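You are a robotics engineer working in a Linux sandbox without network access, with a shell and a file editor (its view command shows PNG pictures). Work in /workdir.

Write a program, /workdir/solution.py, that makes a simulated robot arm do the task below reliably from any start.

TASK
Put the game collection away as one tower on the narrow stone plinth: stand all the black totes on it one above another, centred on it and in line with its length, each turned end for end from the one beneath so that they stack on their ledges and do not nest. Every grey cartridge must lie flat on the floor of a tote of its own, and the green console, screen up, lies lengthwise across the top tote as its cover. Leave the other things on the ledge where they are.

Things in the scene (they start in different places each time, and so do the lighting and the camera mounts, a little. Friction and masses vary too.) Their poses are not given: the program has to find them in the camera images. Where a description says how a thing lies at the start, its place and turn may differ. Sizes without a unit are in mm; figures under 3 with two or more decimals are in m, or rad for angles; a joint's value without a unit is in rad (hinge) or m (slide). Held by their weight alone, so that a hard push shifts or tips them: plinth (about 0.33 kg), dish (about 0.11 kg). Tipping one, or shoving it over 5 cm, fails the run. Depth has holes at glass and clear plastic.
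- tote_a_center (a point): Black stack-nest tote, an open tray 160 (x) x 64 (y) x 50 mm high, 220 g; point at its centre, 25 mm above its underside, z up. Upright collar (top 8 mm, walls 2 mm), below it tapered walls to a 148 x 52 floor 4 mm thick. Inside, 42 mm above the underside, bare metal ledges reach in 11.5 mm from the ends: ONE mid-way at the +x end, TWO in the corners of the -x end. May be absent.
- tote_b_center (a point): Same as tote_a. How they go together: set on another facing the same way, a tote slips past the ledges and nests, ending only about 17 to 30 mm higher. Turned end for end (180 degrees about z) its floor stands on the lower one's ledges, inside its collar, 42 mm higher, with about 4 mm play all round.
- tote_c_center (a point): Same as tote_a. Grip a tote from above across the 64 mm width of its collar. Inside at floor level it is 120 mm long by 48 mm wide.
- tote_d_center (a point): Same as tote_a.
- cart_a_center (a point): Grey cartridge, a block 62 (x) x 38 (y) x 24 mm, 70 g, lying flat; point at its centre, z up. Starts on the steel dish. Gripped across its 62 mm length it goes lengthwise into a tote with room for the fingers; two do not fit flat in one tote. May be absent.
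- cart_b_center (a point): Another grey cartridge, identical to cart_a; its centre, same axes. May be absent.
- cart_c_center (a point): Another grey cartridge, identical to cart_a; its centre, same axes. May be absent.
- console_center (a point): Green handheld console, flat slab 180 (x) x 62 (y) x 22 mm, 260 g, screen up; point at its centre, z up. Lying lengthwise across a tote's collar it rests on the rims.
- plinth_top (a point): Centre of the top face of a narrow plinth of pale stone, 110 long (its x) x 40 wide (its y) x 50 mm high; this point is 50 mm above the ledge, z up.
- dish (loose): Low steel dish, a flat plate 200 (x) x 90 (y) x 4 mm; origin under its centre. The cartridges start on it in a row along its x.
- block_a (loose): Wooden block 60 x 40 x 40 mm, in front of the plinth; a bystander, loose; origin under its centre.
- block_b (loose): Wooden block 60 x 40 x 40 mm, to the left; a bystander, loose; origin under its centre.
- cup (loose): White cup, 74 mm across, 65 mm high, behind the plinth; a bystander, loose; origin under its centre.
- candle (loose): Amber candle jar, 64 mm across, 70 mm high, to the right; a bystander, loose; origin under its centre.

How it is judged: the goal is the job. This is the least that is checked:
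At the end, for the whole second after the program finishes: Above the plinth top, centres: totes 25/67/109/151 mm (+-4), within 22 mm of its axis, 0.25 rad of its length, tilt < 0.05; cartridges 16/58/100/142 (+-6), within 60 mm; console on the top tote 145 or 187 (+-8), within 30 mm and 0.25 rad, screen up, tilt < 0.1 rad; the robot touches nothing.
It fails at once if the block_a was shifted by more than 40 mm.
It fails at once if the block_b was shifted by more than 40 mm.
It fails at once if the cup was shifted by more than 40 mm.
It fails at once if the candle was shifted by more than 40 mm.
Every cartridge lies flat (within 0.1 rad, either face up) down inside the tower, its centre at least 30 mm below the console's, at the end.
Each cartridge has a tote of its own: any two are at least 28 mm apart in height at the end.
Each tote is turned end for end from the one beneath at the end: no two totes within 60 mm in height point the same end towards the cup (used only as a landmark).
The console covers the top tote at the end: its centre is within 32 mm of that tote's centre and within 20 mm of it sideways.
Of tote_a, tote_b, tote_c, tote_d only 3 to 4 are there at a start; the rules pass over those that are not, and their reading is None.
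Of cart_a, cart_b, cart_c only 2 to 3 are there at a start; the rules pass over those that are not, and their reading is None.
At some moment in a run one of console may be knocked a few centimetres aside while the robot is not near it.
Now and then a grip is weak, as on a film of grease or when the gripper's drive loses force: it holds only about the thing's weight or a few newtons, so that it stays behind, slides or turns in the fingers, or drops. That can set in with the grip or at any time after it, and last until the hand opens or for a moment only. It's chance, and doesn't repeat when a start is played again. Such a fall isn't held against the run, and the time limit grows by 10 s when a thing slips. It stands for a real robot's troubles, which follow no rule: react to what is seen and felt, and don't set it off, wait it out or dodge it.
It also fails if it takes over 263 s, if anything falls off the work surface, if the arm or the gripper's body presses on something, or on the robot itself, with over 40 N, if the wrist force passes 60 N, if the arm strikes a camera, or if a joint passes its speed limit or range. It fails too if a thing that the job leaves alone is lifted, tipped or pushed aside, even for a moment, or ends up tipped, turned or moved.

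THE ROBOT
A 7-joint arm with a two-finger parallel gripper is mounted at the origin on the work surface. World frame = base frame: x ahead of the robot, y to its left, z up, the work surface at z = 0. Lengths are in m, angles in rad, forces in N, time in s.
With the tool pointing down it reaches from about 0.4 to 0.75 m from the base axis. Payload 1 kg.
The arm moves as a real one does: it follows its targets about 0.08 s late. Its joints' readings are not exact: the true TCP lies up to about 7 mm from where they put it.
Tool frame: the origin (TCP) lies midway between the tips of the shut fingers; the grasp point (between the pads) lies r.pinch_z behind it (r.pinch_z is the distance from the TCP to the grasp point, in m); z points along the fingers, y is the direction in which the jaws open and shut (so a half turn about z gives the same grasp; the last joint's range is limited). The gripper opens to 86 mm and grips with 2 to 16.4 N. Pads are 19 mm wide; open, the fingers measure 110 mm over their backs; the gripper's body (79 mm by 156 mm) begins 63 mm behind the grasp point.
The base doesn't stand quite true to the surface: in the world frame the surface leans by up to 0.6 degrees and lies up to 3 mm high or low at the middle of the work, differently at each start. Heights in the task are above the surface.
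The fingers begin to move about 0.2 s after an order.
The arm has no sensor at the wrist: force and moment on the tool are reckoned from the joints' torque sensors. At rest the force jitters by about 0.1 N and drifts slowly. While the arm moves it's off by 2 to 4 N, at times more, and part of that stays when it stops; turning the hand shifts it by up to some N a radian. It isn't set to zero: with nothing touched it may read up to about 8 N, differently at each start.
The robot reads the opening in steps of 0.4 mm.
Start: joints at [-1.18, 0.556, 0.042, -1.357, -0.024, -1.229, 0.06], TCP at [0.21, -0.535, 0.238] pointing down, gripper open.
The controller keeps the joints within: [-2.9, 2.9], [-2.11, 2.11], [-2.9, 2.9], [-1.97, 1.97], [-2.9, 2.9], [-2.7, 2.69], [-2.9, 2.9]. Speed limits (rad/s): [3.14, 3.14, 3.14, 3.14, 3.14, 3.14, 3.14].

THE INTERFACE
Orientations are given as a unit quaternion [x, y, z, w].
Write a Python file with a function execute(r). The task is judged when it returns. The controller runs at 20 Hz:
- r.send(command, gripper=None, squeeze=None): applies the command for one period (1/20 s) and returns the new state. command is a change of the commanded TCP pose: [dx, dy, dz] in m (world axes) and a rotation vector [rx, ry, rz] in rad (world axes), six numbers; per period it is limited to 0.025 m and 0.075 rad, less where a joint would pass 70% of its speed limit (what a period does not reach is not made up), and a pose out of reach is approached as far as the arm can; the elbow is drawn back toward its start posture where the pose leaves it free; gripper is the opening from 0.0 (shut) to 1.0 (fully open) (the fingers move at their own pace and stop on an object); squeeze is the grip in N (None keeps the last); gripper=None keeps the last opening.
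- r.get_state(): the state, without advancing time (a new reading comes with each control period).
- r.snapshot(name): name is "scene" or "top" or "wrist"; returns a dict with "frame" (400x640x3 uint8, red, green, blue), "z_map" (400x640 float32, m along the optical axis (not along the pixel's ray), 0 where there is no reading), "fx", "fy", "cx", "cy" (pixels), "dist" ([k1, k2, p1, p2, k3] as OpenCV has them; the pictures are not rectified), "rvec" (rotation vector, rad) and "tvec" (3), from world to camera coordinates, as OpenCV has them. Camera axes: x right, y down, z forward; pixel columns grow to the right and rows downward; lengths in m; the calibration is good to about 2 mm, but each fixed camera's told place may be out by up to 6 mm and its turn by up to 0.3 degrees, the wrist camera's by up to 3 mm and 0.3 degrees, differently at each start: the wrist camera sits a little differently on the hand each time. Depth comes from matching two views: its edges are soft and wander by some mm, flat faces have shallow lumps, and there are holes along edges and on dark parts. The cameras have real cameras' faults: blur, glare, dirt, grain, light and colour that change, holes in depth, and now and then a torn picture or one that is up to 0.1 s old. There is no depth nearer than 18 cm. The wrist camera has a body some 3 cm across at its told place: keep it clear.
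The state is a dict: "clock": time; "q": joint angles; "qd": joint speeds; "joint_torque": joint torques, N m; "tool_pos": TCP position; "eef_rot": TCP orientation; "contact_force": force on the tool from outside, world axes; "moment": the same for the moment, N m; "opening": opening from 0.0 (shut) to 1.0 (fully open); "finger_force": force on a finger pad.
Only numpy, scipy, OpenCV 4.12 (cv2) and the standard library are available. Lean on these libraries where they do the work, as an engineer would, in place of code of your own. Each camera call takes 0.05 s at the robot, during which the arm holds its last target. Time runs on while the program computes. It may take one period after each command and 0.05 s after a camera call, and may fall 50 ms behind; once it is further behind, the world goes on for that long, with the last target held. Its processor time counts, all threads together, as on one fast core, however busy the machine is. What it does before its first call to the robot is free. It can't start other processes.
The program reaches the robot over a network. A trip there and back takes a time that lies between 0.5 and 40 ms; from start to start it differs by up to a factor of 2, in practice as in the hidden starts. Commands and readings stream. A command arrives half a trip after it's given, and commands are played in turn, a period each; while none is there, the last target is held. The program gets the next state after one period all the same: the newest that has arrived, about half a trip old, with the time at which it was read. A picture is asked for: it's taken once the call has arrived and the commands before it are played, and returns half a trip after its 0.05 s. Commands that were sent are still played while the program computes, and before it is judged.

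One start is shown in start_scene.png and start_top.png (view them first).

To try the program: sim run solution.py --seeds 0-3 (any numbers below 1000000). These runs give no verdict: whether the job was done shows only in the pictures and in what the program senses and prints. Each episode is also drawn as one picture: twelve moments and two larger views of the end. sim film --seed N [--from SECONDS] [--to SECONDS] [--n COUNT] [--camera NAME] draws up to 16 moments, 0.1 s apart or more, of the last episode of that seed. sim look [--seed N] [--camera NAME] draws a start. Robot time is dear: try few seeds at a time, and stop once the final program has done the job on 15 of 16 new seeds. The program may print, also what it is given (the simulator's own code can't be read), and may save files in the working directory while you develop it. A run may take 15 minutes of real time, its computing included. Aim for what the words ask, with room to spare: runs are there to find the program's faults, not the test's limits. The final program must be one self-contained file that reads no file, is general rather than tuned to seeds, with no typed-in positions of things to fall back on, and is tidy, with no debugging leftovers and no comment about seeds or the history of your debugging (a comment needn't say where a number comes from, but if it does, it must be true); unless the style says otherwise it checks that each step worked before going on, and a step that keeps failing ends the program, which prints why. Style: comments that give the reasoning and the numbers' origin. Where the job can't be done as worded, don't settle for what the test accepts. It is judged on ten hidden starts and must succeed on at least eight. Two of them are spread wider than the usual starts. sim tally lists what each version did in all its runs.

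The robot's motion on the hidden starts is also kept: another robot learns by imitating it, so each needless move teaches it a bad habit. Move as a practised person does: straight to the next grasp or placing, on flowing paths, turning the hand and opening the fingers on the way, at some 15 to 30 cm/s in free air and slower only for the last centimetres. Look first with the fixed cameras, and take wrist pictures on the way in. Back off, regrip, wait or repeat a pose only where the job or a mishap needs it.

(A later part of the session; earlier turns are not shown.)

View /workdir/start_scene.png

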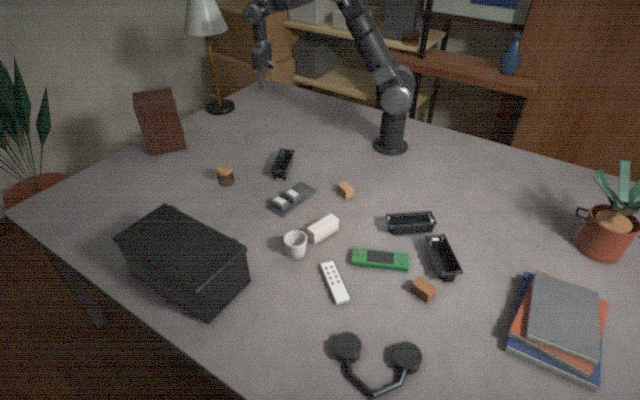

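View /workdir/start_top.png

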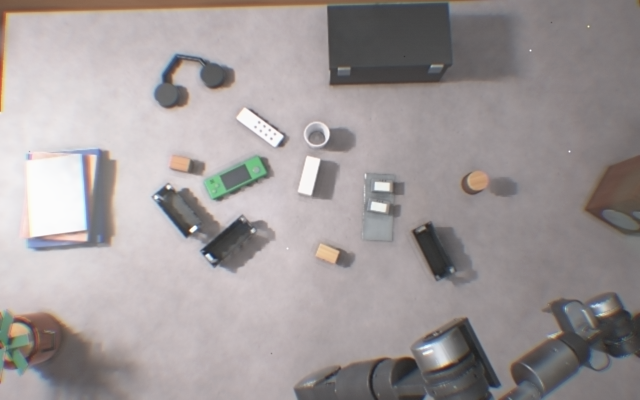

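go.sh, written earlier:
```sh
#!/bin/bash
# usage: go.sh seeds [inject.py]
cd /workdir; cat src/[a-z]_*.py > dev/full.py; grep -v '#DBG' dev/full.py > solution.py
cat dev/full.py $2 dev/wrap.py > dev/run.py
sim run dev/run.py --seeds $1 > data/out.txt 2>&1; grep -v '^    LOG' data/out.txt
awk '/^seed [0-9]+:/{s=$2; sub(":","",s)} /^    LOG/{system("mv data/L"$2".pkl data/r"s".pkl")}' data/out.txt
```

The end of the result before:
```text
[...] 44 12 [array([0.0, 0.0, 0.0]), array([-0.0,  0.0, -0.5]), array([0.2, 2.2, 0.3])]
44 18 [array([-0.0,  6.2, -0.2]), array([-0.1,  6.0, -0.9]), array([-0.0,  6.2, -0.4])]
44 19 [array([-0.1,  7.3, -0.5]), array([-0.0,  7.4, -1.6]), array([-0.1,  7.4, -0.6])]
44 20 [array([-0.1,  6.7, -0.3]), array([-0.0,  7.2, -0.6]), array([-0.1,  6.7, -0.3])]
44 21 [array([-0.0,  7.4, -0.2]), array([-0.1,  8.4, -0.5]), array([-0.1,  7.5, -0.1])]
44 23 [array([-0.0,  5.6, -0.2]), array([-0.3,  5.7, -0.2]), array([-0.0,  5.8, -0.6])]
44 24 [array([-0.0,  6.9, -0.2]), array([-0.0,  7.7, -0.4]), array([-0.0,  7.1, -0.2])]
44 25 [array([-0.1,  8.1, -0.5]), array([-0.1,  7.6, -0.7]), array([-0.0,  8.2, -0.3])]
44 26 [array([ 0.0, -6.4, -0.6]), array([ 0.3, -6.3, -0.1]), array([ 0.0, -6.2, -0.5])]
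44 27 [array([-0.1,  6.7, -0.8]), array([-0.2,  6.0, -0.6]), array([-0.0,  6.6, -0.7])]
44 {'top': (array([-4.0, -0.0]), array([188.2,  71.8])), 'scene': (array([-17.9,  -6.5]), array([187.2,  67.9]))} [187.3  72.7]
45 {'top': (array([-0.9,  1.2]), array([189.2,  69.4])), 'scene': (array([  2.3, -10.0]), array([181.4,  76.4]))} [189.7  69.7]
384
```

```bash
cd /workdir; cat src/a_base.py src/b_view.py src/c_survey.py
```

```bash
cd /workdir; cat src/d_arm.py src/e_hand.py
```

```bash
cd /workdir; cat src/f_read.py src/g_world.py
```

```bash
cd /workdir; cat src/h_robot.py
```

```bash
cd /workdir; cat src/i_job.py; cat dev/t6.py dev/go.sh dev/inj.py
```

```text
"""Stack the totes on the plinth, a cartridge to a tote, with the console as cover.

Plan of work
  1. The fixed cameras find everything to within about a centimetre.
  2. The cartridges go into totes that still stand on the table: a bump does no
     harm there, and nothing has to be carried across the tower later.
  3. The totes go onto the plinth, alternately turned, and then the console.

The totes have 4 mm of play, less than the errors of the arm and of the camera
mounts. So the tote in the hand and the tote on the tower are both measured by
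the wrist camera, with the hand facing the same way; the errors then cancel.

A pose is [x, y, z, yaw, pitch, roll]. A thing's pose is that of the centre of
its top face (a tote's rim). The hand's pose is that of the TCP with z pointing
back along the fingers, so pitch = roll = 0 means pointing straight down.
"""
import itertools
from collections import deque, namedtuple
from dataclasses import dataclass
from functools import lru_cache, partial

import cv2
import numpy as np
from scipy.optimize import least_squares
from scipy.spatial.transform import Rotation

# Length, width and height, from the task sheet.
SIZE = {"tote": (0.160, 0.064, 0.050), "cartridge": (0.062, 0.038, 0.024),
        "console": (0.180, 0.062, 0.022), "plinth": (0.110, 0.040, 0.050)}
TOTE_FLOOR = 0.004      # thickness of a tote's floor
TOTE_STEP = 0.042       # height that a tote standing on the ledges adds
COLLAR = 0.008          # the ledges lie this far below the rim
LEDGE_EDGE = 0.0665     # from the centre: 80 mm less the 2 mm wall and the ledge's 11.5 mm

# The robot, from the task sheet.
DT = 0.05
MAX_OPENING = 0.086
START_TCP = (0.21, -0.535, 0.238)
BODY_ABOVE_TCP = 0.0745  # 63 mm behind the grasp point, which is 11.5 mm behind the TCP


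class Mishap(Exception):
    """A step went wrong in a way that a fresh look and another try can mend."""


class Dropped(Mishap):
    """The thing in the hand is no longer there."""


class NotSeen(Mishap):
    """A thing is not where it was thought to be."""


class GiveUp(Exception):
    """The job cannot go on."""


# ---------------------------------------------------------------- geometry

def wrap(angle, period=2 * np.pi):
    return (angle + period / 2) % period - period / 2


def pose(x=0.0, y=0.0, z=0.0, yaw=0.0, pitch=0.0, roll=0.0):
    return np.array([x, y, z, yaw, pitch, roll], float)


def turn_of(p):
    return Rotation.from_euler("ZYX", p[..., 3:])


def matrix(p):
    """4x4 transform of a pose (or of each pose in an array)."""
    m = np.zeros(p.shape[:-1] + (4, 4))
    m[..., :3, :3], m[..., :3, 3], m[..., 3, 3] = turn_of(p).as_matrix(), p[..., :3], 1
    return m


def pose_of(m):
    return np.r_[m[:3, 3], Rotation.from_matrix(m[:3, :3]).as_euler("ZYX")]


def compose(a, b):
    """Pose b, given in a's frame, in the frame that a is given in."""
    p = pose_of(matrix(a) @ matrix(b))
    p[3] = a[3] + b[3] + wrap(p[3] - a[3] - b[3])
    return p


def inverse(p):
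    return pose_of(np.linalg.inv(matrix(p)))


def apply(m, points):
    """Transform an (n, 3) array of points by one matrix, or by each of many."""
    return points @ np.swapaxes(m[..., :3, :3], -1, -2) + m[..., None, :3, 3]


def patch(x0, x1, y0, y1, z=0.0, step=0.012):
    """Points covering a level rectangle, its border included."""
    xs = np.linspace(x0, x1, int(np.ceil((x1 - x0) / step)) + 1)
    ys = np.linspace(y0, y1, int(np.ceil((y1 - y0) / step)) + 1)
    return np.array([(x, y, z) for x in xs for y in ys])


def outside_by(p, kind, xy):
    """How far points lie outside the footprint of a thing at pose p (< 0: inside)."""
    c, s = np.cos(p[3]), np.sin(p[3])
    dx, dy = xy[..., 0] - p[0], xy[..., 1] - p[1]
    u = np.abs(dx * c + dy * s) - SIZE[kind][0] / 2
    v = np.abs(dy * c - dx * s) - SIZE[kind][1] / 2
    return np.hypot(np.maximum(u, 0), np.maximum(v, 0)) + np.minimum(np.maximum(u, v), 0)


def apart(a, b):
    return float(np.hypot(a[0] - b[0], a[1] - b[1]))


def rectangle(xy):
    """Pose, length and width of the smallest rectangle around some points."""
    centre, sides, degrees = cv2.minAreaRect((xy[:, :2] * 1000).astype(np.float32))
    yaw = np.radians(degrees + 90 * (sides[0] < sides[1]))
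    return pose(*np.array(centre) / 1000, yaw=yaw), max(sides) / 1000, min(sides) / 1000


def fit_plane(points, start, bands):
    """Plane z = ax + by + c, refitted to the points within ever narrower bands."""
    rows, plane = np.c_[points[:, :2], np.ones(len(points))], np.array(start, float)
    for band in bands:
        near = np.abs(rows @ plane - points[:, 2]) < band
        if near.sum() < 12:
            return None
        plane = np.linalg.lstsq(rows[near], points[near, 2], rcond=None)[0]
    return plane


def level(plane, xy):
    return plane[0] * xy[..., 0] + plane[1] * xy[..., 1] + plane[2]


# ---------------------------------------------------------------- pictures

@lru_cache(maxsize=None)
def lens(fx, fy, cx, cy, dist):
    """Camera matrix, undistortion maps and the ray of each undistorted pixel."""
    k = np.array([[fx, 0, cx], [0, fy, cy], [0, 0, 1.0]])
    maps = cv2.initUndistortRectifyMap(k, np.array(dist), None, k, (640, 400), cv2.CV_32FC1)
    u, v = np.meshgrid(np.arange(640), np.arange(400))
    rays = np.dstack([(u - cx) / fx, (v - cy) / fy, np.ones(u.shape)]).astype(np.float32)
    return k, maps, rays


def sample(image, uv):
    """Image values at pixel positions given as an (n, m, 2) array."""
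    return cv2.remap(image, uv.astype(np.float32), None, cv2.INTER_LINEAR,
                     borderMode=cv2.BORDER_REPLICATE)


class View:
    """Undistorted colour and depth, averaged over shots from one standpoint."""

    def __init__(self, shots):
        shot = shots[-1]
        self.k, maps, self.rays = lens(shot["fx"], shot["fy"], shot["cx"], shot["cy"],
                                       tuple(np.ravel(shot["dist"])))
        to_camera = np.eye(4)
        to_camera[:3, :3] = Rotation.from_rotvec(np.ravel(shot["rvec"])).as_matrix()
        to_camera[:3, 3] = np.ravel(shot["tvec"])
        self.camera = np.linalg.inv(to_camera)
        rgb = sum(s["frame"].astype(np.float32) for s in shots) / len(shots)
        readings = sum((s["z_map"] > 0).astype(np.float32) for s in shots)
        depth = sum(s["z_map"] for s in shots) / np.maximum(readings, 1)
        self.rgb = cv2.remap(rgb, *maps, cv2.INTER_LINEAR, borderMode=cv2.BORDER_REPLICATE)
        self.grey = cv2.cvtColor(self.rgb, cv2.COLOR_RGB2GRAY)
        self.depth = cv2.remap(depth, *maps, cv2.INTER_NEAREST)
        self.hidden = np.zeros(self.depth.shape, np.uint8)   # pixels covered by the robot
        self.hand = None                                     # its pose, for a wrist picture

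    def project(self, points):
        c = (points - self.camera[:3, 3]) @ (self.camera[:3, :3] @ self.k.T)
        return c[..., :2] / c[..., 2:]

    def cloud(self, step=1):
        """3-D point of every step-th pixel, and whether it has a reading."""
        depth = self.depth[::step, ::step]
        points = cv2.transform(self.rays[::step, ::step] * depth[..., None], self.camera[:3])
        return points, depth > 0

    def look_up(self, image, points):
        return sample(image, self.project(points)[None])[0]

    def hide(self, points):
        hull = cv2.convexHull(np.clip(self.project(points), -2000, 2000).astype(np.int32))
        cv2.fillConvexPoly(self.hidden, hull, 1)

    def greenness(self):
        """About 0 on grey things and 0.3 on the console, whatever the exposure."""
        r, g, b = cv2.split(self.rgb)
        return (g - np.maximum(r, b)) / (g + 15)

    def shine(self):
        """Brightness against the table's, compressed so that glints do not dominate."""
        return np.sqrt(self.grey / (np.median(self.grey[::8, ::8]) + 1))

    def table(self):
        """Plane of the table, which fills most of any wrist picture."""
        points, ok = self.cloud(8)
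        points = points[ok & (np.abs(points[..., 2]) < 0.035)].astype(float)
        if len(points) < 100:
            return None
        return fit_plane(points, (0, 0, np.percentile(points[:, 2], 35)), (0.01, 0.004, 0.002))


Fit = namedtuple("Fit", "pose support sides")


def pose_grid(**spans):
    """All combinations of the given offsets, as an array of poses."""
    axes = (spans.get(name, [0.0]) for name in ("x", "y", "z", "yaw", "pitch", "roll"))
    return np.stack(np.meshgrid(*axes), -1).reshape(-1, 6)


def span(reach, step):
    return np.arange(-round(reach / step), round(reach / step) + 1) * step


class Outline:
    """Fits a tote's rim or the console's top to the edges in a wrist picture.

    Colour edges are sharp where depth edges wander, and they are there at less
    than the 18 cm that depth needs.
    """

    def __init__(self, view, kind, ledge=None):
        """`ledge` holds the y of points along the edge of the ledge at +x, if that end is known."""
        self.view, self.half, self.ledge = view, np.array(SIZE[kind][:2]) / 2, ledge
        # `image` rises on leaving the thing; `insets` are its edges, from the outside in.
        if kind == "tote":
            # A lit rim can match a shaded table; then only the 2 mm wall's inner edge shows.
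            self.image, self.insets = view.shine(), (0.0, 0.002)
        else:
            # The console's rounded edge keeps its colour to about 1 mm from the outside.
            self.image, self.insets = -view.greenness(), (0.001,)

    def blank(self, background):
        """Paint over what depth shows to be background. This edge shows in any light."""
        background = cv2.morphologyEx(background.astype(np.uint8), cv2.MORPH_CLOSE, np.ones((5, 5)))
        self.image = np.where(background > 0, self.image[::4, ::4].max() + 0.1, self.image)

    def gradient(self, blur):
        """Gradient, scaled so that a step of height 1 gives about 1."""
        image = cv2.GaussianBlur(self.image, (0, 0), blur)
        scale = 2.5 * np.hypot(blur, 0.8) / 8
        grad = cv2.merge([cv2.Sobel(image, -1, 1, 0, scale=scale),
                          cv2.Sobel(image, -1, 0, 1, scale=scale)])
        return cv2.bitwise_and(grad, grad, mask=1 - self.view.hidden)

    def points(self, p, per_side, insets):
        """Visible points of each edge, their outward normals in the picture, and their sides."""
        m, sides = matrix(p), np.repeat(np.arange(4), per_side)
        out = np.array([(1, 0, 0), (0, 1, 0), (-1, 0, 0), (0, -1, 0)], float)[sides]
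        share = np.tile(np.linspace(-0.9, 0.9, per_side), 4)[:, None]
        points = (out + share * np.cross((0, 0, 1), out)) * (*self.half, 0)
        if self.ledge is not None:
            # A fifth side: unlike the rim it cannot be taken for that of a tote beneath.
            ys = np.resize(self.ledge, per_side)
            points = np.vstack([points, [(LEDGE_EDGE, y, -COLLAR) for y in ys]])
            out, sides = np.vstack([out, [(1, 0, 0)] * len(ys)]), np.r_[sides, [4] * len(ys)]
        along = np.cross((0, 0, 1), out)
        uv = self.view.project(apply(m, points))
        normals = (self.view.project(apply(m, points + 0.001 * along)) - uv)[:, ::-1] * (-1, 1)
        normals /= np.linalg.norm(normals, axis=1, keepdims=True)
        seen = (np.abs(uv - (320, 200)) < (315, 196)).all(1) & (sample(self.view.hidden, uv[None])[0] == 0)
        out[sides == 4] = 0     # the ledge has but one edge
        return [(points - inset * out)[seen] for inset in insets], normals[seen], sides[seen]

    def rises(self, p, blur, offsets, insets):
        """Outward rise of the image at each inset, offset and outline point; and the points' sides."""
        edges, normals, sides = self.points(p, 8, insets)
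        if not len(sides):
            return np.zeros((len(insets), len(offsets), 0)), sides
        gradient, poses = self.gradient(blur), matrix(p) @ matrix(offsets)
        return [np.einsum("gnk,nk->gn", sample(gradient, self.view.project(apply(poses, edge))), normals)
                for edge in edges], sides

    def coarse(self, p, offsets):
        """The best of a grid of offsets (in the thing's own frame), to some 3 mm."""
        (rise,), _ = self.rises(p, 3, offsets, [0.001])
        # Clipped, so that a few bright glints cannot outvote a whole faint edge.
        return compose(p, offsets[np.clip(rise, -0.1, 0.4).sum(1).argmax()])

    def fine(self, p, offsets):
        """Likewise to 1 mm: edges where the model has them, and calm just outside."""
        (outside, outer, *inner), sides = self.rises(p, 1.1, offsets, (-0.002,) + self.insets)
        merit = np.minimum(np.maximum(outer, -0.5 * outer * (sides < 4)), 0.2)
        merit -= 0.7 * np.minimum(np.abs(outside), 0.2) * (sides < 4)
        for rise in inner:
            merit += 0.5 * np.minimum(np.abs(rise), 0.2) * (sides < 4)
        # Taking one wall's inner edge for its outer one mimics a change in height; hence the toll.
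        return compose(p, offsets[(merit.sum(1) - 100 * np.abs(offsets[:, 2])).argmax()])

    def refine(self, p, sigma):
        """Pull the outline onto the nearest edges; sigma says how far each pose value may stray.

        Returns the pose, the share of each side's points that lie on an edge, and as
        `support` that of the third best side in view: three sides fix the pose.
        """
        start, sigma, gradient = p.copy(), np.array(sigma), self.gradient(0.8)
        for reach in (2.5, 1.75):
            edges, normals, sides = self.points(p, 20, self.insets)
            if len(sides) < 20:
                return Fit(p, 0.0, {})
            points, normals = np.vstack(edges), np.tile(normals, (len(edges), 1))
            outer = np.arange(len(points)) < len(sides)
            steps = span(reach, 0.25)
            uv = self.view.project(apply(matrix(p), points))
            rise = np.einsum("nsk,nk->ns", sample(
                gradient, uv[:, None] + steps[:, None] * normals[:, None]), normals)
            rise = np.where(outer[:, None], np.maximum(rise, -0.5 * rise), np.abs(rise))
            peak = rise.argmax(1)
            found = (rise.max(1) > 0.035) & (peak > 0) & (peak < len(steps) - 1)
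            edge, weight = uv + steps[peak, None] * normals, np.where(outer, 1, 0.5)[found]

            def misses(q):
                return ((self.view.project(apply(matrix(q), points)) - edge) * normals).sum(1)

            def residuals(d):
                miss = misses(start + d * sigma)[found]
                # Cauchy loss on the pixels only: stray edges fade out, the prior does not.
                return np.r_[weight * np.sign(miss) * np.sqrt(np.log1p((miss / 0.8) ** 2)), d]

            p = start + sigma * least_squares(residuals, (p - start) / sigma, method="lm",
                                              ftol=1e-3, max_nfev=50).x
        on_edge = (found & (np.abs(misses(p)) < 1.0)).reshape(len(edges), -1).any(0)
        shares = {name: on_edge[sides == k].mean() for k, name in enumerate(("+x", "+y", "-x", "-y"))
                  if (sides == k).sum() >= 5}
        return Fit(p, sorted(shares.values())[-3:][0] if len(shares) > 1 else 0.0, shares)


def ledge_pattern(view, image, p, offsets):
    """How well `image` shows a tote's ledges, for each offset from pose p.

    At the +x end the middle stands out against the corners; at the -x end the corners do.
    """
    poses = matrix(p) @ matrix(offsets)

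    def mean(end, *sides):
        points = np.vstack([patch(0.070, 0.076, y0, y1, -COLLAR, 0.004) for y0, y1 in sides])
        return sample(image, view.project(apply(poses, points * (end, 1, 1)))).mean(1)

    middle, corners = [(-0.008, 0.008)], [(-0.026, -0.018), (0.018, 0.026)]
    return mean(1, *middle) - mean(1, *corners) + mean(-1, *corners) - mean(-1, *middle)


def end_for_end(p):
    return compose(p, pose(yaw=-np.pi if p[3] > 0 else np.pi))


Face = namedtuple("Face", "pose length width")


def flat_face(view, xy, z_range):
    """The flat face that a wrist picture's depth shows at xy: its pose and size."""
    points, ok = view.cloud(2)
    off = np.hypot(points[..., 0] - xy[0], points[..., 1] - xy[1])
    ok &= (points[..., 2] > z_range[0]) & (points[..., 2] < z_range[1]) & (off < 0.16)
    if (ok & (off < 0.035)).sum() < 60:
        return None
    # Start a little inside the nearest raised patch: its border is rounded off.
    closed = cv2.morphologyEx(ok.astype(np.uint8), cv2.MORPH_CLOSE, np.ones((3, 3)))
    core = ok & (cv2.erode(closed, np.ones((9, 9))) > 0)
    if not core.any():
        return None
    centre = points[core][off[core].argmin()]
    face = ok & (np.linalg.norm(points - centre, axis=2) < 0.009)
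    seed = face.copy()
    plane = (0, 0, centre[2])
    for first_band in (0.01, 0.002, 0.002):
        plane = fit_plane(points[face].astype(float), plane, (first_band, 0.0015))
        if plane is None:
            return None
        flat = ok & (np.abs(level(plane, points) - points[..., 2]) < 0.002)
        mask = cv2.morphologyEx(flat.astype(np.uint8), cv2.MORPH_CLOSE, np.ones((3, 3)))
        labels = cv2.connectedComponents(cv2.morphologyEx(mask, cv2.MORPH_OPEN, np.ones((5, 5))))[1]
        votes = np.bincount(labels[seed], minlength=2)[1:]
        if not votes.any():
            return None
        face = flat & (labels == votes.argmax() + 1)
    normal = np.array([-plane[0], -plane[1], 1.0])
    lean = Rotation.align_vectors([normal / np.linalg.norm(normal)], [[0, 0, 1]])[0]
    local = lean.inv().apply(points[face])
    p, length, width = rectangle(local)
    turn = lean * Rotation.from_euler("z", p[3])
    return Face(np.r_[lean.apply([*p[:2], local[:, 2].mean()]), turn.as_euler("ZYX")], length, width)


# ---------------------------------------------------------------- the fixed cameras

# Maps of the table are grids over what the arm can reach or sweep.
CELL = 0.004
GRID = np.stack(np.meshgrid(np.arange(0.10, 0.90, CELL), np.arange(-0.74, 0.74, CELL),
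                            indexing="ij"), -1)
GRID_RADIUS = np.linalg.norm(GRID, axis=2)
CHART_HEIGHT = 0.035    # the picture is flattened onto a plane about as high as the things
ANGLES = np.arange(24) * np.pi / 24


def cells(xy):
    """Grid indices of points."""
    index = np.rint((xy[..., :2] - GRID[0, 0]) / CELL).astype(int)
    return tuple(np.clip(index[..., k], 0, GRID.shape[k] - 1) for k in (0, 1))


@lru_cache(maxsize=None)
def template(kind, angle):
    """How a thing looks in the top camera's soft depth, and which cells count."""
    offsets = span(np.hypot(*SIZE[kind][:2]) / 2 + 0.016, CELL)
    xy = np.stack(np.meshgrid(offsets, offsets, indexing="ij"), -1)
    out = outside_by(pose(yaw=angle), kind, xy)
    counts = out < 0.012
    if kind == "tote":
        # The thin walls blur into a ridge about half their height. The middle is left
        # out, as a cartridge may lie there.
        heights = 0.024 * np.exp(-((out + 0.004) / 0.007) ** 2) + 0.005 * (out < -0.004)
        counts &= outside_by(pose(yaw=angle), "cartridge", xy) > 0.002
    else:
        on_dish = 0.003 if kind == "cartridge" else 0
        heights = (SIZE[kind][2] + on_dish) / (1 + np.exp(out / 0.002))
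    return heights.astype(np.float32), counts.astype(np.float32)


class Survey:
    """The table as the top camera sees it."""

    def __init__(self, top):
        self.top = top
        points, ok = top.cloud()
        some = points[::4, ::4][ok[::4, ::4]].astype(float)
        some = some[(np.abs(some - (0.52, 0, 0)) < (0.33, 0.6, 0.05)).all(1)]
        self.plane = fit_plane(some, (0, 0, np.median(some[:, 2])), (0.015, 0.01, 0.006))
        if self.plane is None:
            raise GiveUp("the top camera does not show the table")
        heights = np.where(ok, points[..., 2] - level(self.plane, points), 0).astype(np.float32)
        around = cv2.GaussianBlur(heights, (0, 0), 1.5) / np.maximum(
            cv2.GaussianBlur(ok.astype(np.float32), (0, 0), 1.5), 1e-3)
        heights = self.picture_heights = np.where(ok, heights, around)

        # The arm is whatever hangs together with something higher than a full tower.
        labels = cv2.connectedComponents((heights > 0.10).astype(np.uint8))[1]
        arm = np.isin(labels, np.unique(labels[heights > 0.30]))
        arm = cv2.dilate(arm.astype(np.uint8), np.ones((11, 11)))

        self.points = points[ok & (arm == 0)]

        uv = top.project(np.dstack([GRID, level(self.plane, GRID) + CHART_HEIGHT]))
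        self.heights = np.where(sample(arm, uv) > 0, 0, sample(heights, uv)).astype(np.float32)
        self.green = sample(top.greenness(), uv)

    def find(self, kind, worst, among=True):
        """Poses whose misfit (0 perfect, 1 bare table) is under `worst`, best first."""
        seen = np.clip(self.heights, -0.01, 0.08)
        misfits = []
        for angle in ANGLES:
            heights, counts = template(kind, angle)
            misfits.append(1 + (cv2.filter2D(seen * seen, -1, counts)
                                - 2 * cv2.filter2D(seen, -1, counts * heights))
                           / (counts * heights ** 2).sum())
        misfit, angle = np.min(misfits, 0), ANGLES[np.argmin(misfits, 0)]
        misfit[~(among & (GRID_RADIUS > 0.25) & (GRID_RADIUS < 0.82))] = np.inf
        found = []
        while misfit.min() < worst:
            best = np.unravel_index(misfit.argmin(), misfit.shape)
            # Undo the parallax between the chart's height and the thing's.
            eye, height = self.top.camera[:3, 3], SIZE[kind][2]
            xy = eye[:2] + (GRID[best] - eye[:2]) * (eye[2] - height) / (eye[2] - CHART_HEIGHT)
            found.append((pose(*xy, level(self.plane, xy) + height, angle[best]), misfit[best]))
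            misfit[outside_by(found[-1][0], kind, GRID) < 0.8 * SIZE[kind][1] / 2] = np.inf
        return found

    def console(self):
        """The slab that has green about its middle; the middle itself is the screen."""
        green = cv2.blur((self.green > 0.08).astype(np.float32), (35, 35)) > 0.08
        found = self.find("console", 0.3, green)
        return found[0][0] if found else None

    def totes(self, among):
        """Upright totes, each with a first opinion on which end is +x."""
        totes, shine = [], self.top.shine()
        offsets = pose_grid(x=span(0.009, 0.0015), y=span(0.006, 0.0015), yaw=span(0.12, 0.03))
        inner = patch(-0.068, 0.068, -0.024, 0.024)
        for p, misfit in self.find("tote", 0.48, among):
            if any(outside_by(t, "tote", apply(matrix(p), inner)).min() < 0 for t in totes):
                continue
            # The ledges are bright and they are high. They are only 4 pixels deep, so
            # each way round is given its best alignment.
            ways = []
            for q in (p, end_for_end(p)):
                bright = ledge_pattern(self.top, shine, q, offsets)
                high = ledge_pattern(self.top, self.picture_heights, q, pose()[None])[0]
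                ways.append((bright.max() + high / 0.06, compose(q, offsets[bright.argmax()])))
            rating, aligned = max(ways, key=lambda way: way[0])
            if misfit < 0.38 or rating > 0.7:   # a poor shape must be backed by clear ledges
                totes.append(aligned)
        return totes[:4]

    def cartridges(self, among, scene):
        """The two or three cartridges in their row on the dish, told by their labels."""
        rated = []
        for p, misfit in self.find("cartridge", 0.3, among):
            cue, aligned = label_cue(self.top, p, 0.012)
            # Glare can wash the label out in one camera, seldom in both.
            cue = max(cue, label_cue(scene, p, 0.021)[0])
            rated.append((cue - misfit, aligned))
        rated.sort(key=lambda entry: -entry[0])
        row = []
        for rating, p in rated:
            if (len(row) < 2 or rating > 0.06) and all(0.04 < apart(p, q) < 0.165 for q in row):
                row.append(p)
        row = row[:3]
        if len(row) > 1:
            # They lie about square to the row, which shows their yaw better than the labels do.
            a, b = max(itertools.combinations(row, 2), key=lambda pair: apart(*pair))
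            yaw = np.arctan2(*(b - a)[1::-1]) + np.pi / 2
            for p in row:
                p[3] = yaw + np.clip(wrap(p[3] - yaw, np.pi), -0.1, 0.1)
        return row


def green_patch(view, near):
    """Pose, length and width of the green patch that a fixed camera shows about a pose."""
    offsets = span(0.22, 0.004)
    points = np.stack(np.meshgrid(offsets, offsets, [0.0], indexing="ij"), -1)[:, :, 0] + near[:3]
    green = cv2.blur(sample(view.greenness(), view.project(points)), (2, 2))
    strong = np.sort(green, None)[-150]     # the console has some 400 green cells
    mask = cv2.morphologyEx((green > strong / 2).astype(np.uint8), cv2.MORPH_CLOSE, np.ones((7, 7)))
    if strong < 0.05 or not mask.any():
        return None
    labels = cv2.connectedComponents(mask)[1]
    return rectangle(points[labels == np.bincount(labels[mask > 0]).argmax()])


def label_cue(view, p, reach):
    """Contrast of a cartridge's white label against its grey border, and the best pose.

    The weakest of the four sides counts, which rules out any plain bright thing.
    """
    parts = [patch(-0.015, 0.015, -0.006, 0.006, step=0.006),
             patch(0.027, 0.027, -0.01, 0.01, step=0.005), patch(-0.027, -0.027, -0.01, 0.01, step=0.005),
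             patch(-0.02, 0.02, 0.017, 0.017, step=0.008), patch(-0.02, 0.02, -0.017, -0.017, step=0.008)]
    offsets = pose_grid(x=span(reach, 0.003), y=span(reach, reach / 7), yaw=span(0.4, 0.1))
    poses = matrix(p) @ matrix(offsets)
    label, *border = (np.log(sample(view.grey, view.project(apply(poses, part))).mean(1) + 5)
                      for part in parts)
    cue = label - np.max(border, 0)
    return float(cue.max()), compose(p, offsets[(cue + label - np.mean(border, 0)).argmax()])
```

```text
# ---------------------------------------------------------------- moving

TRAVEL_SPEED = 0.27     # m/s in free air
CLIMB_SPEED = 0.18
TURN_SPEED = 1.35       # rad/s; the controller allows 1.5
SQUEEZE = 16.0          # N, about the most there is: nothing here can be crushed


class Arm:
    """Follows straight pieces of path through a smoothing filter.

    The filter rounds the corners and ramps the speed, so a path may be extended
    or replaced at any moment without a stop.
    """

    SMOOTH = np.hanning(11)[1:-1] / np.hanning(11).sum()

    def __init__(self, r):
        self.r, self.state = r, r.get_state()
        # At the start the arm sags below its target, so the target is not what it reads.
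        self.sent = pose(*START_TCP, self.measured()[3])
        self.trim = np.zeros(6)
        self.path = deque()
        self.recent = deque([self.sent] * len(self.SMOOTH), len(self.SMOOTH))
        self.targets = deque([self.sent] * 3, 3)
        self.places = deque([self.state["tool_pos"]] * 3, 3)
        self.forces = deque([self.state["contact_force"]] * 12, 12)
        self.gripper = 1.0
        self.held_width = None
        self.touching = False

    def measured(self):
        turn = Rotation.from_quat(self.state["eef_rot"]) * Rotation.from_euler("x", np.pi)
        return np.r_[self.state["tool_pos"], turn.as_euler("ZYX")]

    @property
    def opening(self):
        return self.state["opening"] * MAX_OPENING

    @property
    def goal(self):
        """Where the path ends."""
        return (self.path[-1] if self.path else self.recent[-1]).copy()

    def sideways_speed(self):
        return apart(self.places[-1], self.places[0]) / (2 * DT)

    def push(self):
        """Force on the tool against that of about half a second ago, which cancels drift."""
        return self.forces[-1] - np.median(list(self.forces)[:7], 0)

    def step(self):
        self.recent.append(self.path.popleft() if self.path else self.recent[-1])
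        self.targets.append(self.SMOOTH @ np.array(self.recent))
        # Kept within the controller's limits, as it does not make up what it cuts off.
        move = self.targets[-1] + self.trim - self.sent
        order = self.sent + move / max(1, np.linalg.norm(move[:3]) / 0.02, np.linalg.norm(move[3:]) / 0.072)
        turn = (turn_of(order) * turn_of(self.sent).inv()).as_rotvec()
        self.state = self.r.send(np.r_[order[:3] - self.sent[:3], turn],
                                 gripper=self.gripper, squeeze=SQUEEZE)
        self.sent = order
        self.places.append(self.state["tool_pos"])
        self.forces.append(self.state["contact_force"])
        self.correct()
        if np.linalg.norm(self.push()) > 18:    # well short of the 40 N that fails
            self.halt()
            self.forces.extend([self.forces[-1]] * len(self.forces))
            raise Mishap("the hand ran into something")
        if self.held_width and self.opening < self.held_width - 0.006:
            self.held_width = None
            # Sink no further: the shut fingers would land on what they dropped.
            self.brake()
            if self.targets[-1][2] < self.targets[0][2]:
                self.recent.extend([np.r_[p[:2], self.state["tool_pos"][2], p[3:]] for p in self.recent])
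            raise Dropped("it slipped out of the fingers")

    def correct(self):
        """Trim away lasting tracking errors: joint friction, or steps the controller cut short."""
        moving = np.abs(self.targets[-1] - self.targets[0]) / (2 * DT)
        climbing = self.targets[-1][2] > self.targets[0][2] + 0.0005
        if self.touching or climbing or np.hypot(*moving[:2]) > 0.03 or moving[3:].max() > 0.2:
            return
        error = (self.targets[0] + self.targets[1]) / 2 - self.measured()   # it lags by 1.5 periods
        error[3] = wrap(error[3])
        # Height and angles are left to the arm's own servo unless they are well off.
        slack = np.array([0, 0, 0.004 + 0.05 * moving[2], 0.01, 0.015, 0.015])
        self.trim += 0.12 * (error - np.clip(error, -slack, slack))

    def line(self, goal, speed):
        """Extend the path straight to goal."""
        start = self.goal
        seconds = max(np.linalg.norm((goal - start)[:3]) / speed,
                      np.linalg.norm((goal - start)[3:]) / TURN_SPEED)
        self.path.extend(np.linspace(start, goal, int(np.ceil(seconds / DT)) + 1)[1:])

    def rise_to(self, z, speed=CLIMB_SPEED):
        goal = self.goal
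        goal[2] = z
        self.line(goal, speed)

    def run(self, until=None, settle=0):
        """Play the path and `settle` periods more; True if `until` ended it sooner."""
        for _ in range(len(self.path) + settle):
            if until and until():
                return True
            self.step()
        return False

    def brake(self):
        """Give up the rest of the path; the filter brings the arm to rest."""
        self.path.clear()

    def halt(self):
        """Stop at once at the height reached, so that a contact does not build up force."""
        here = self.targets[-1].copy()
        here[2] = self.state["tool_pos"][2]
        self.path.clear()
        self.recent.extend([here] * len(self.SMOOTH))
        self.targets.extend([here] * 3)

    def open_to(self, width):
        self.gripper, self.held_width = min(width / MAX_OPENING, 1.0), None

    def close_on(self, width, tolerance):
        """Shut the fingers; True if they stopped on something of that width."""
        self.gripper, self.touching = 0.0, True
        for _ in range(24):
            before = self.opening
            self.step()
            stopped = abs(self.opening - before) < 0.001 and self.opening < width + 0.003
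            if stopped or self.state["finger_force"] > SQUEEZE / 2:
                break
        self.step()
        self.touching = False
        if abs(self.opening - width) < tolerance:
            self.held_width = min(width, self.opening)
        return self.held_width is not None

    def let_go(self, width):
        """Open the fingers and wait until they have come clear."""
        clear = (self.opening + min(width, MAX_OPENING)) / 2
        self.open_to(width)
        self.run(lambda: self.opening > clear, settle=20)
        self.touching = False


# ---------------------------------------------------------------- the hand's shape and grips

def fingers(opening):
    """Underside of the fingers; each is 12 mm thick (110 mm over the backs at 86 open)."""
    return patch(-0.011, 0.011, -opening / 2 - 0.012, opening / 2 + 0.012)


# Underside of the gripper's body, and of the wrist camera 72 mm ahead and 146 mm up.
HAND = np.vstack([patch(-0.04, 0.04, -0.078, 0.078, BODY_ABOVE_TCP),
                  patch(0.04, 0.095, -0.025, 0.035, 0.12)])

# Width between the pads, turn of the hand against the thing, and how far below its top
# the fingertips go: on a tote the collar then lies high on the 23 mm pads, which leaves
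# room to slide; on the flat things the tips stay 6 to 7 mm off the ground.
Grip = namedtuple("Grip", "width turn depth")
GRIP = {"tote": Grip(0.064, 0.0, 0.018), "console": Grip(0.062, 0.0, 0.016),
        "cartridge": Grip(0.062, np.pi / 2, 0.017)}
FINGER_ROOM = 0.008     # between each pad and the thing on the way down
LOOK_HEIGHT = 0.075     # TCP above a thing's top for a picture: depth needs 18 cm from the camera
LOOK_SPEED = 0.07       # slow enough for a sharp picture
TOWER_ROOM = 0.012      # least gap between the hand and the tower


@dataclass(eq=False)
class Thing:
    kind: str
    pose: np.ndarray
    loaded: bool = False        # a tote with a cartridge in it
    fallen: bool = False        # it may lie askew, and its pose is rough
    tries: int = 0              # attempts at getting it out of an awkward place


def facing(xy, yaw):
    """The yaw equal to `yaw` that the wrist can take: within half a turn of outward."""
    outward = np.arctan2(xy[1], xy[0])
    return outward + wrap(yaw - outward)


def hand_over(p, yaw, dz=0.0):
    return pose(p[0], p[1], p[2] + dz, facing(p, yaw))


def grasps(thing):
    """The two hand poses that grip a thing; in the first the hand's x is along the tote's."""
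    grip = GRIP[thing.kind]
    return [hand_over(thing.pose, thing.pose[3] + grip.turn + flip, -grip.depth)
            for flip in (0, np.pi)]


def effort(a, b):
    """Seconds from one hand pose to another, plus a penalty near the wrist's end stop."""
    twist = abs(b[3] - np.arctan2(b[1], b[0]))
    turn = abs(b[3] - a[3]) / TURN_SPEED
    return max(apart(a, b) / TRAVEL_SPEED, turn) + 0.2 * turn + 12 * max(0.0, twist - 2.5)


@lru_cache(maxsize=None)
def faces(kind):
    length, width, height = SIZE[kind]
    return np.vstack([patch(-length / 2, length / 2, -width / 2, width / 2, z, 0.016)
                      for z in (0, -height)])


def body(kind, p):
    """Points all over the top and the underside of a thing at pose p."""
    return apply(matrix(p), faces(kind))


def tilt(p):
    return float(np.arccos(np.clip(np.cos(p[4]) * np.cos(p[5]), -1, 1)))


def finger_room(points, hand, width):
    """How far each pad can stand off a thing without the finger meeting one of the points."""
    local = apply(np.linalg.inv(matrix(hand)), points)
    beside = np.sort(np.abs(local[(np.abs(local[:, 0]) < 0.014) & (local[:, 2] > -0.002), 1]))
    # The fifth nearest point, as single readings stray. Near its tip a finger is 10 mm thick.
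    gap = beside[4] - width / 2 if len(beside) > 4 else np.inf
    return min(gap - 0.012, FINGER_ROOM)


def upper_hull(z):
    """The shortest line that stays above all the values."""
    z, i = z.copy(), 0
    while i < len(z) - 1:
        j = i + 1 + np.argmax((z[i + 1:] - z[i]) / np.arange(1, len(z) - i))
        z[i:j + 1] = np.linspace(z[i], z[j], j - i + 1)
        i = j
    return z
```

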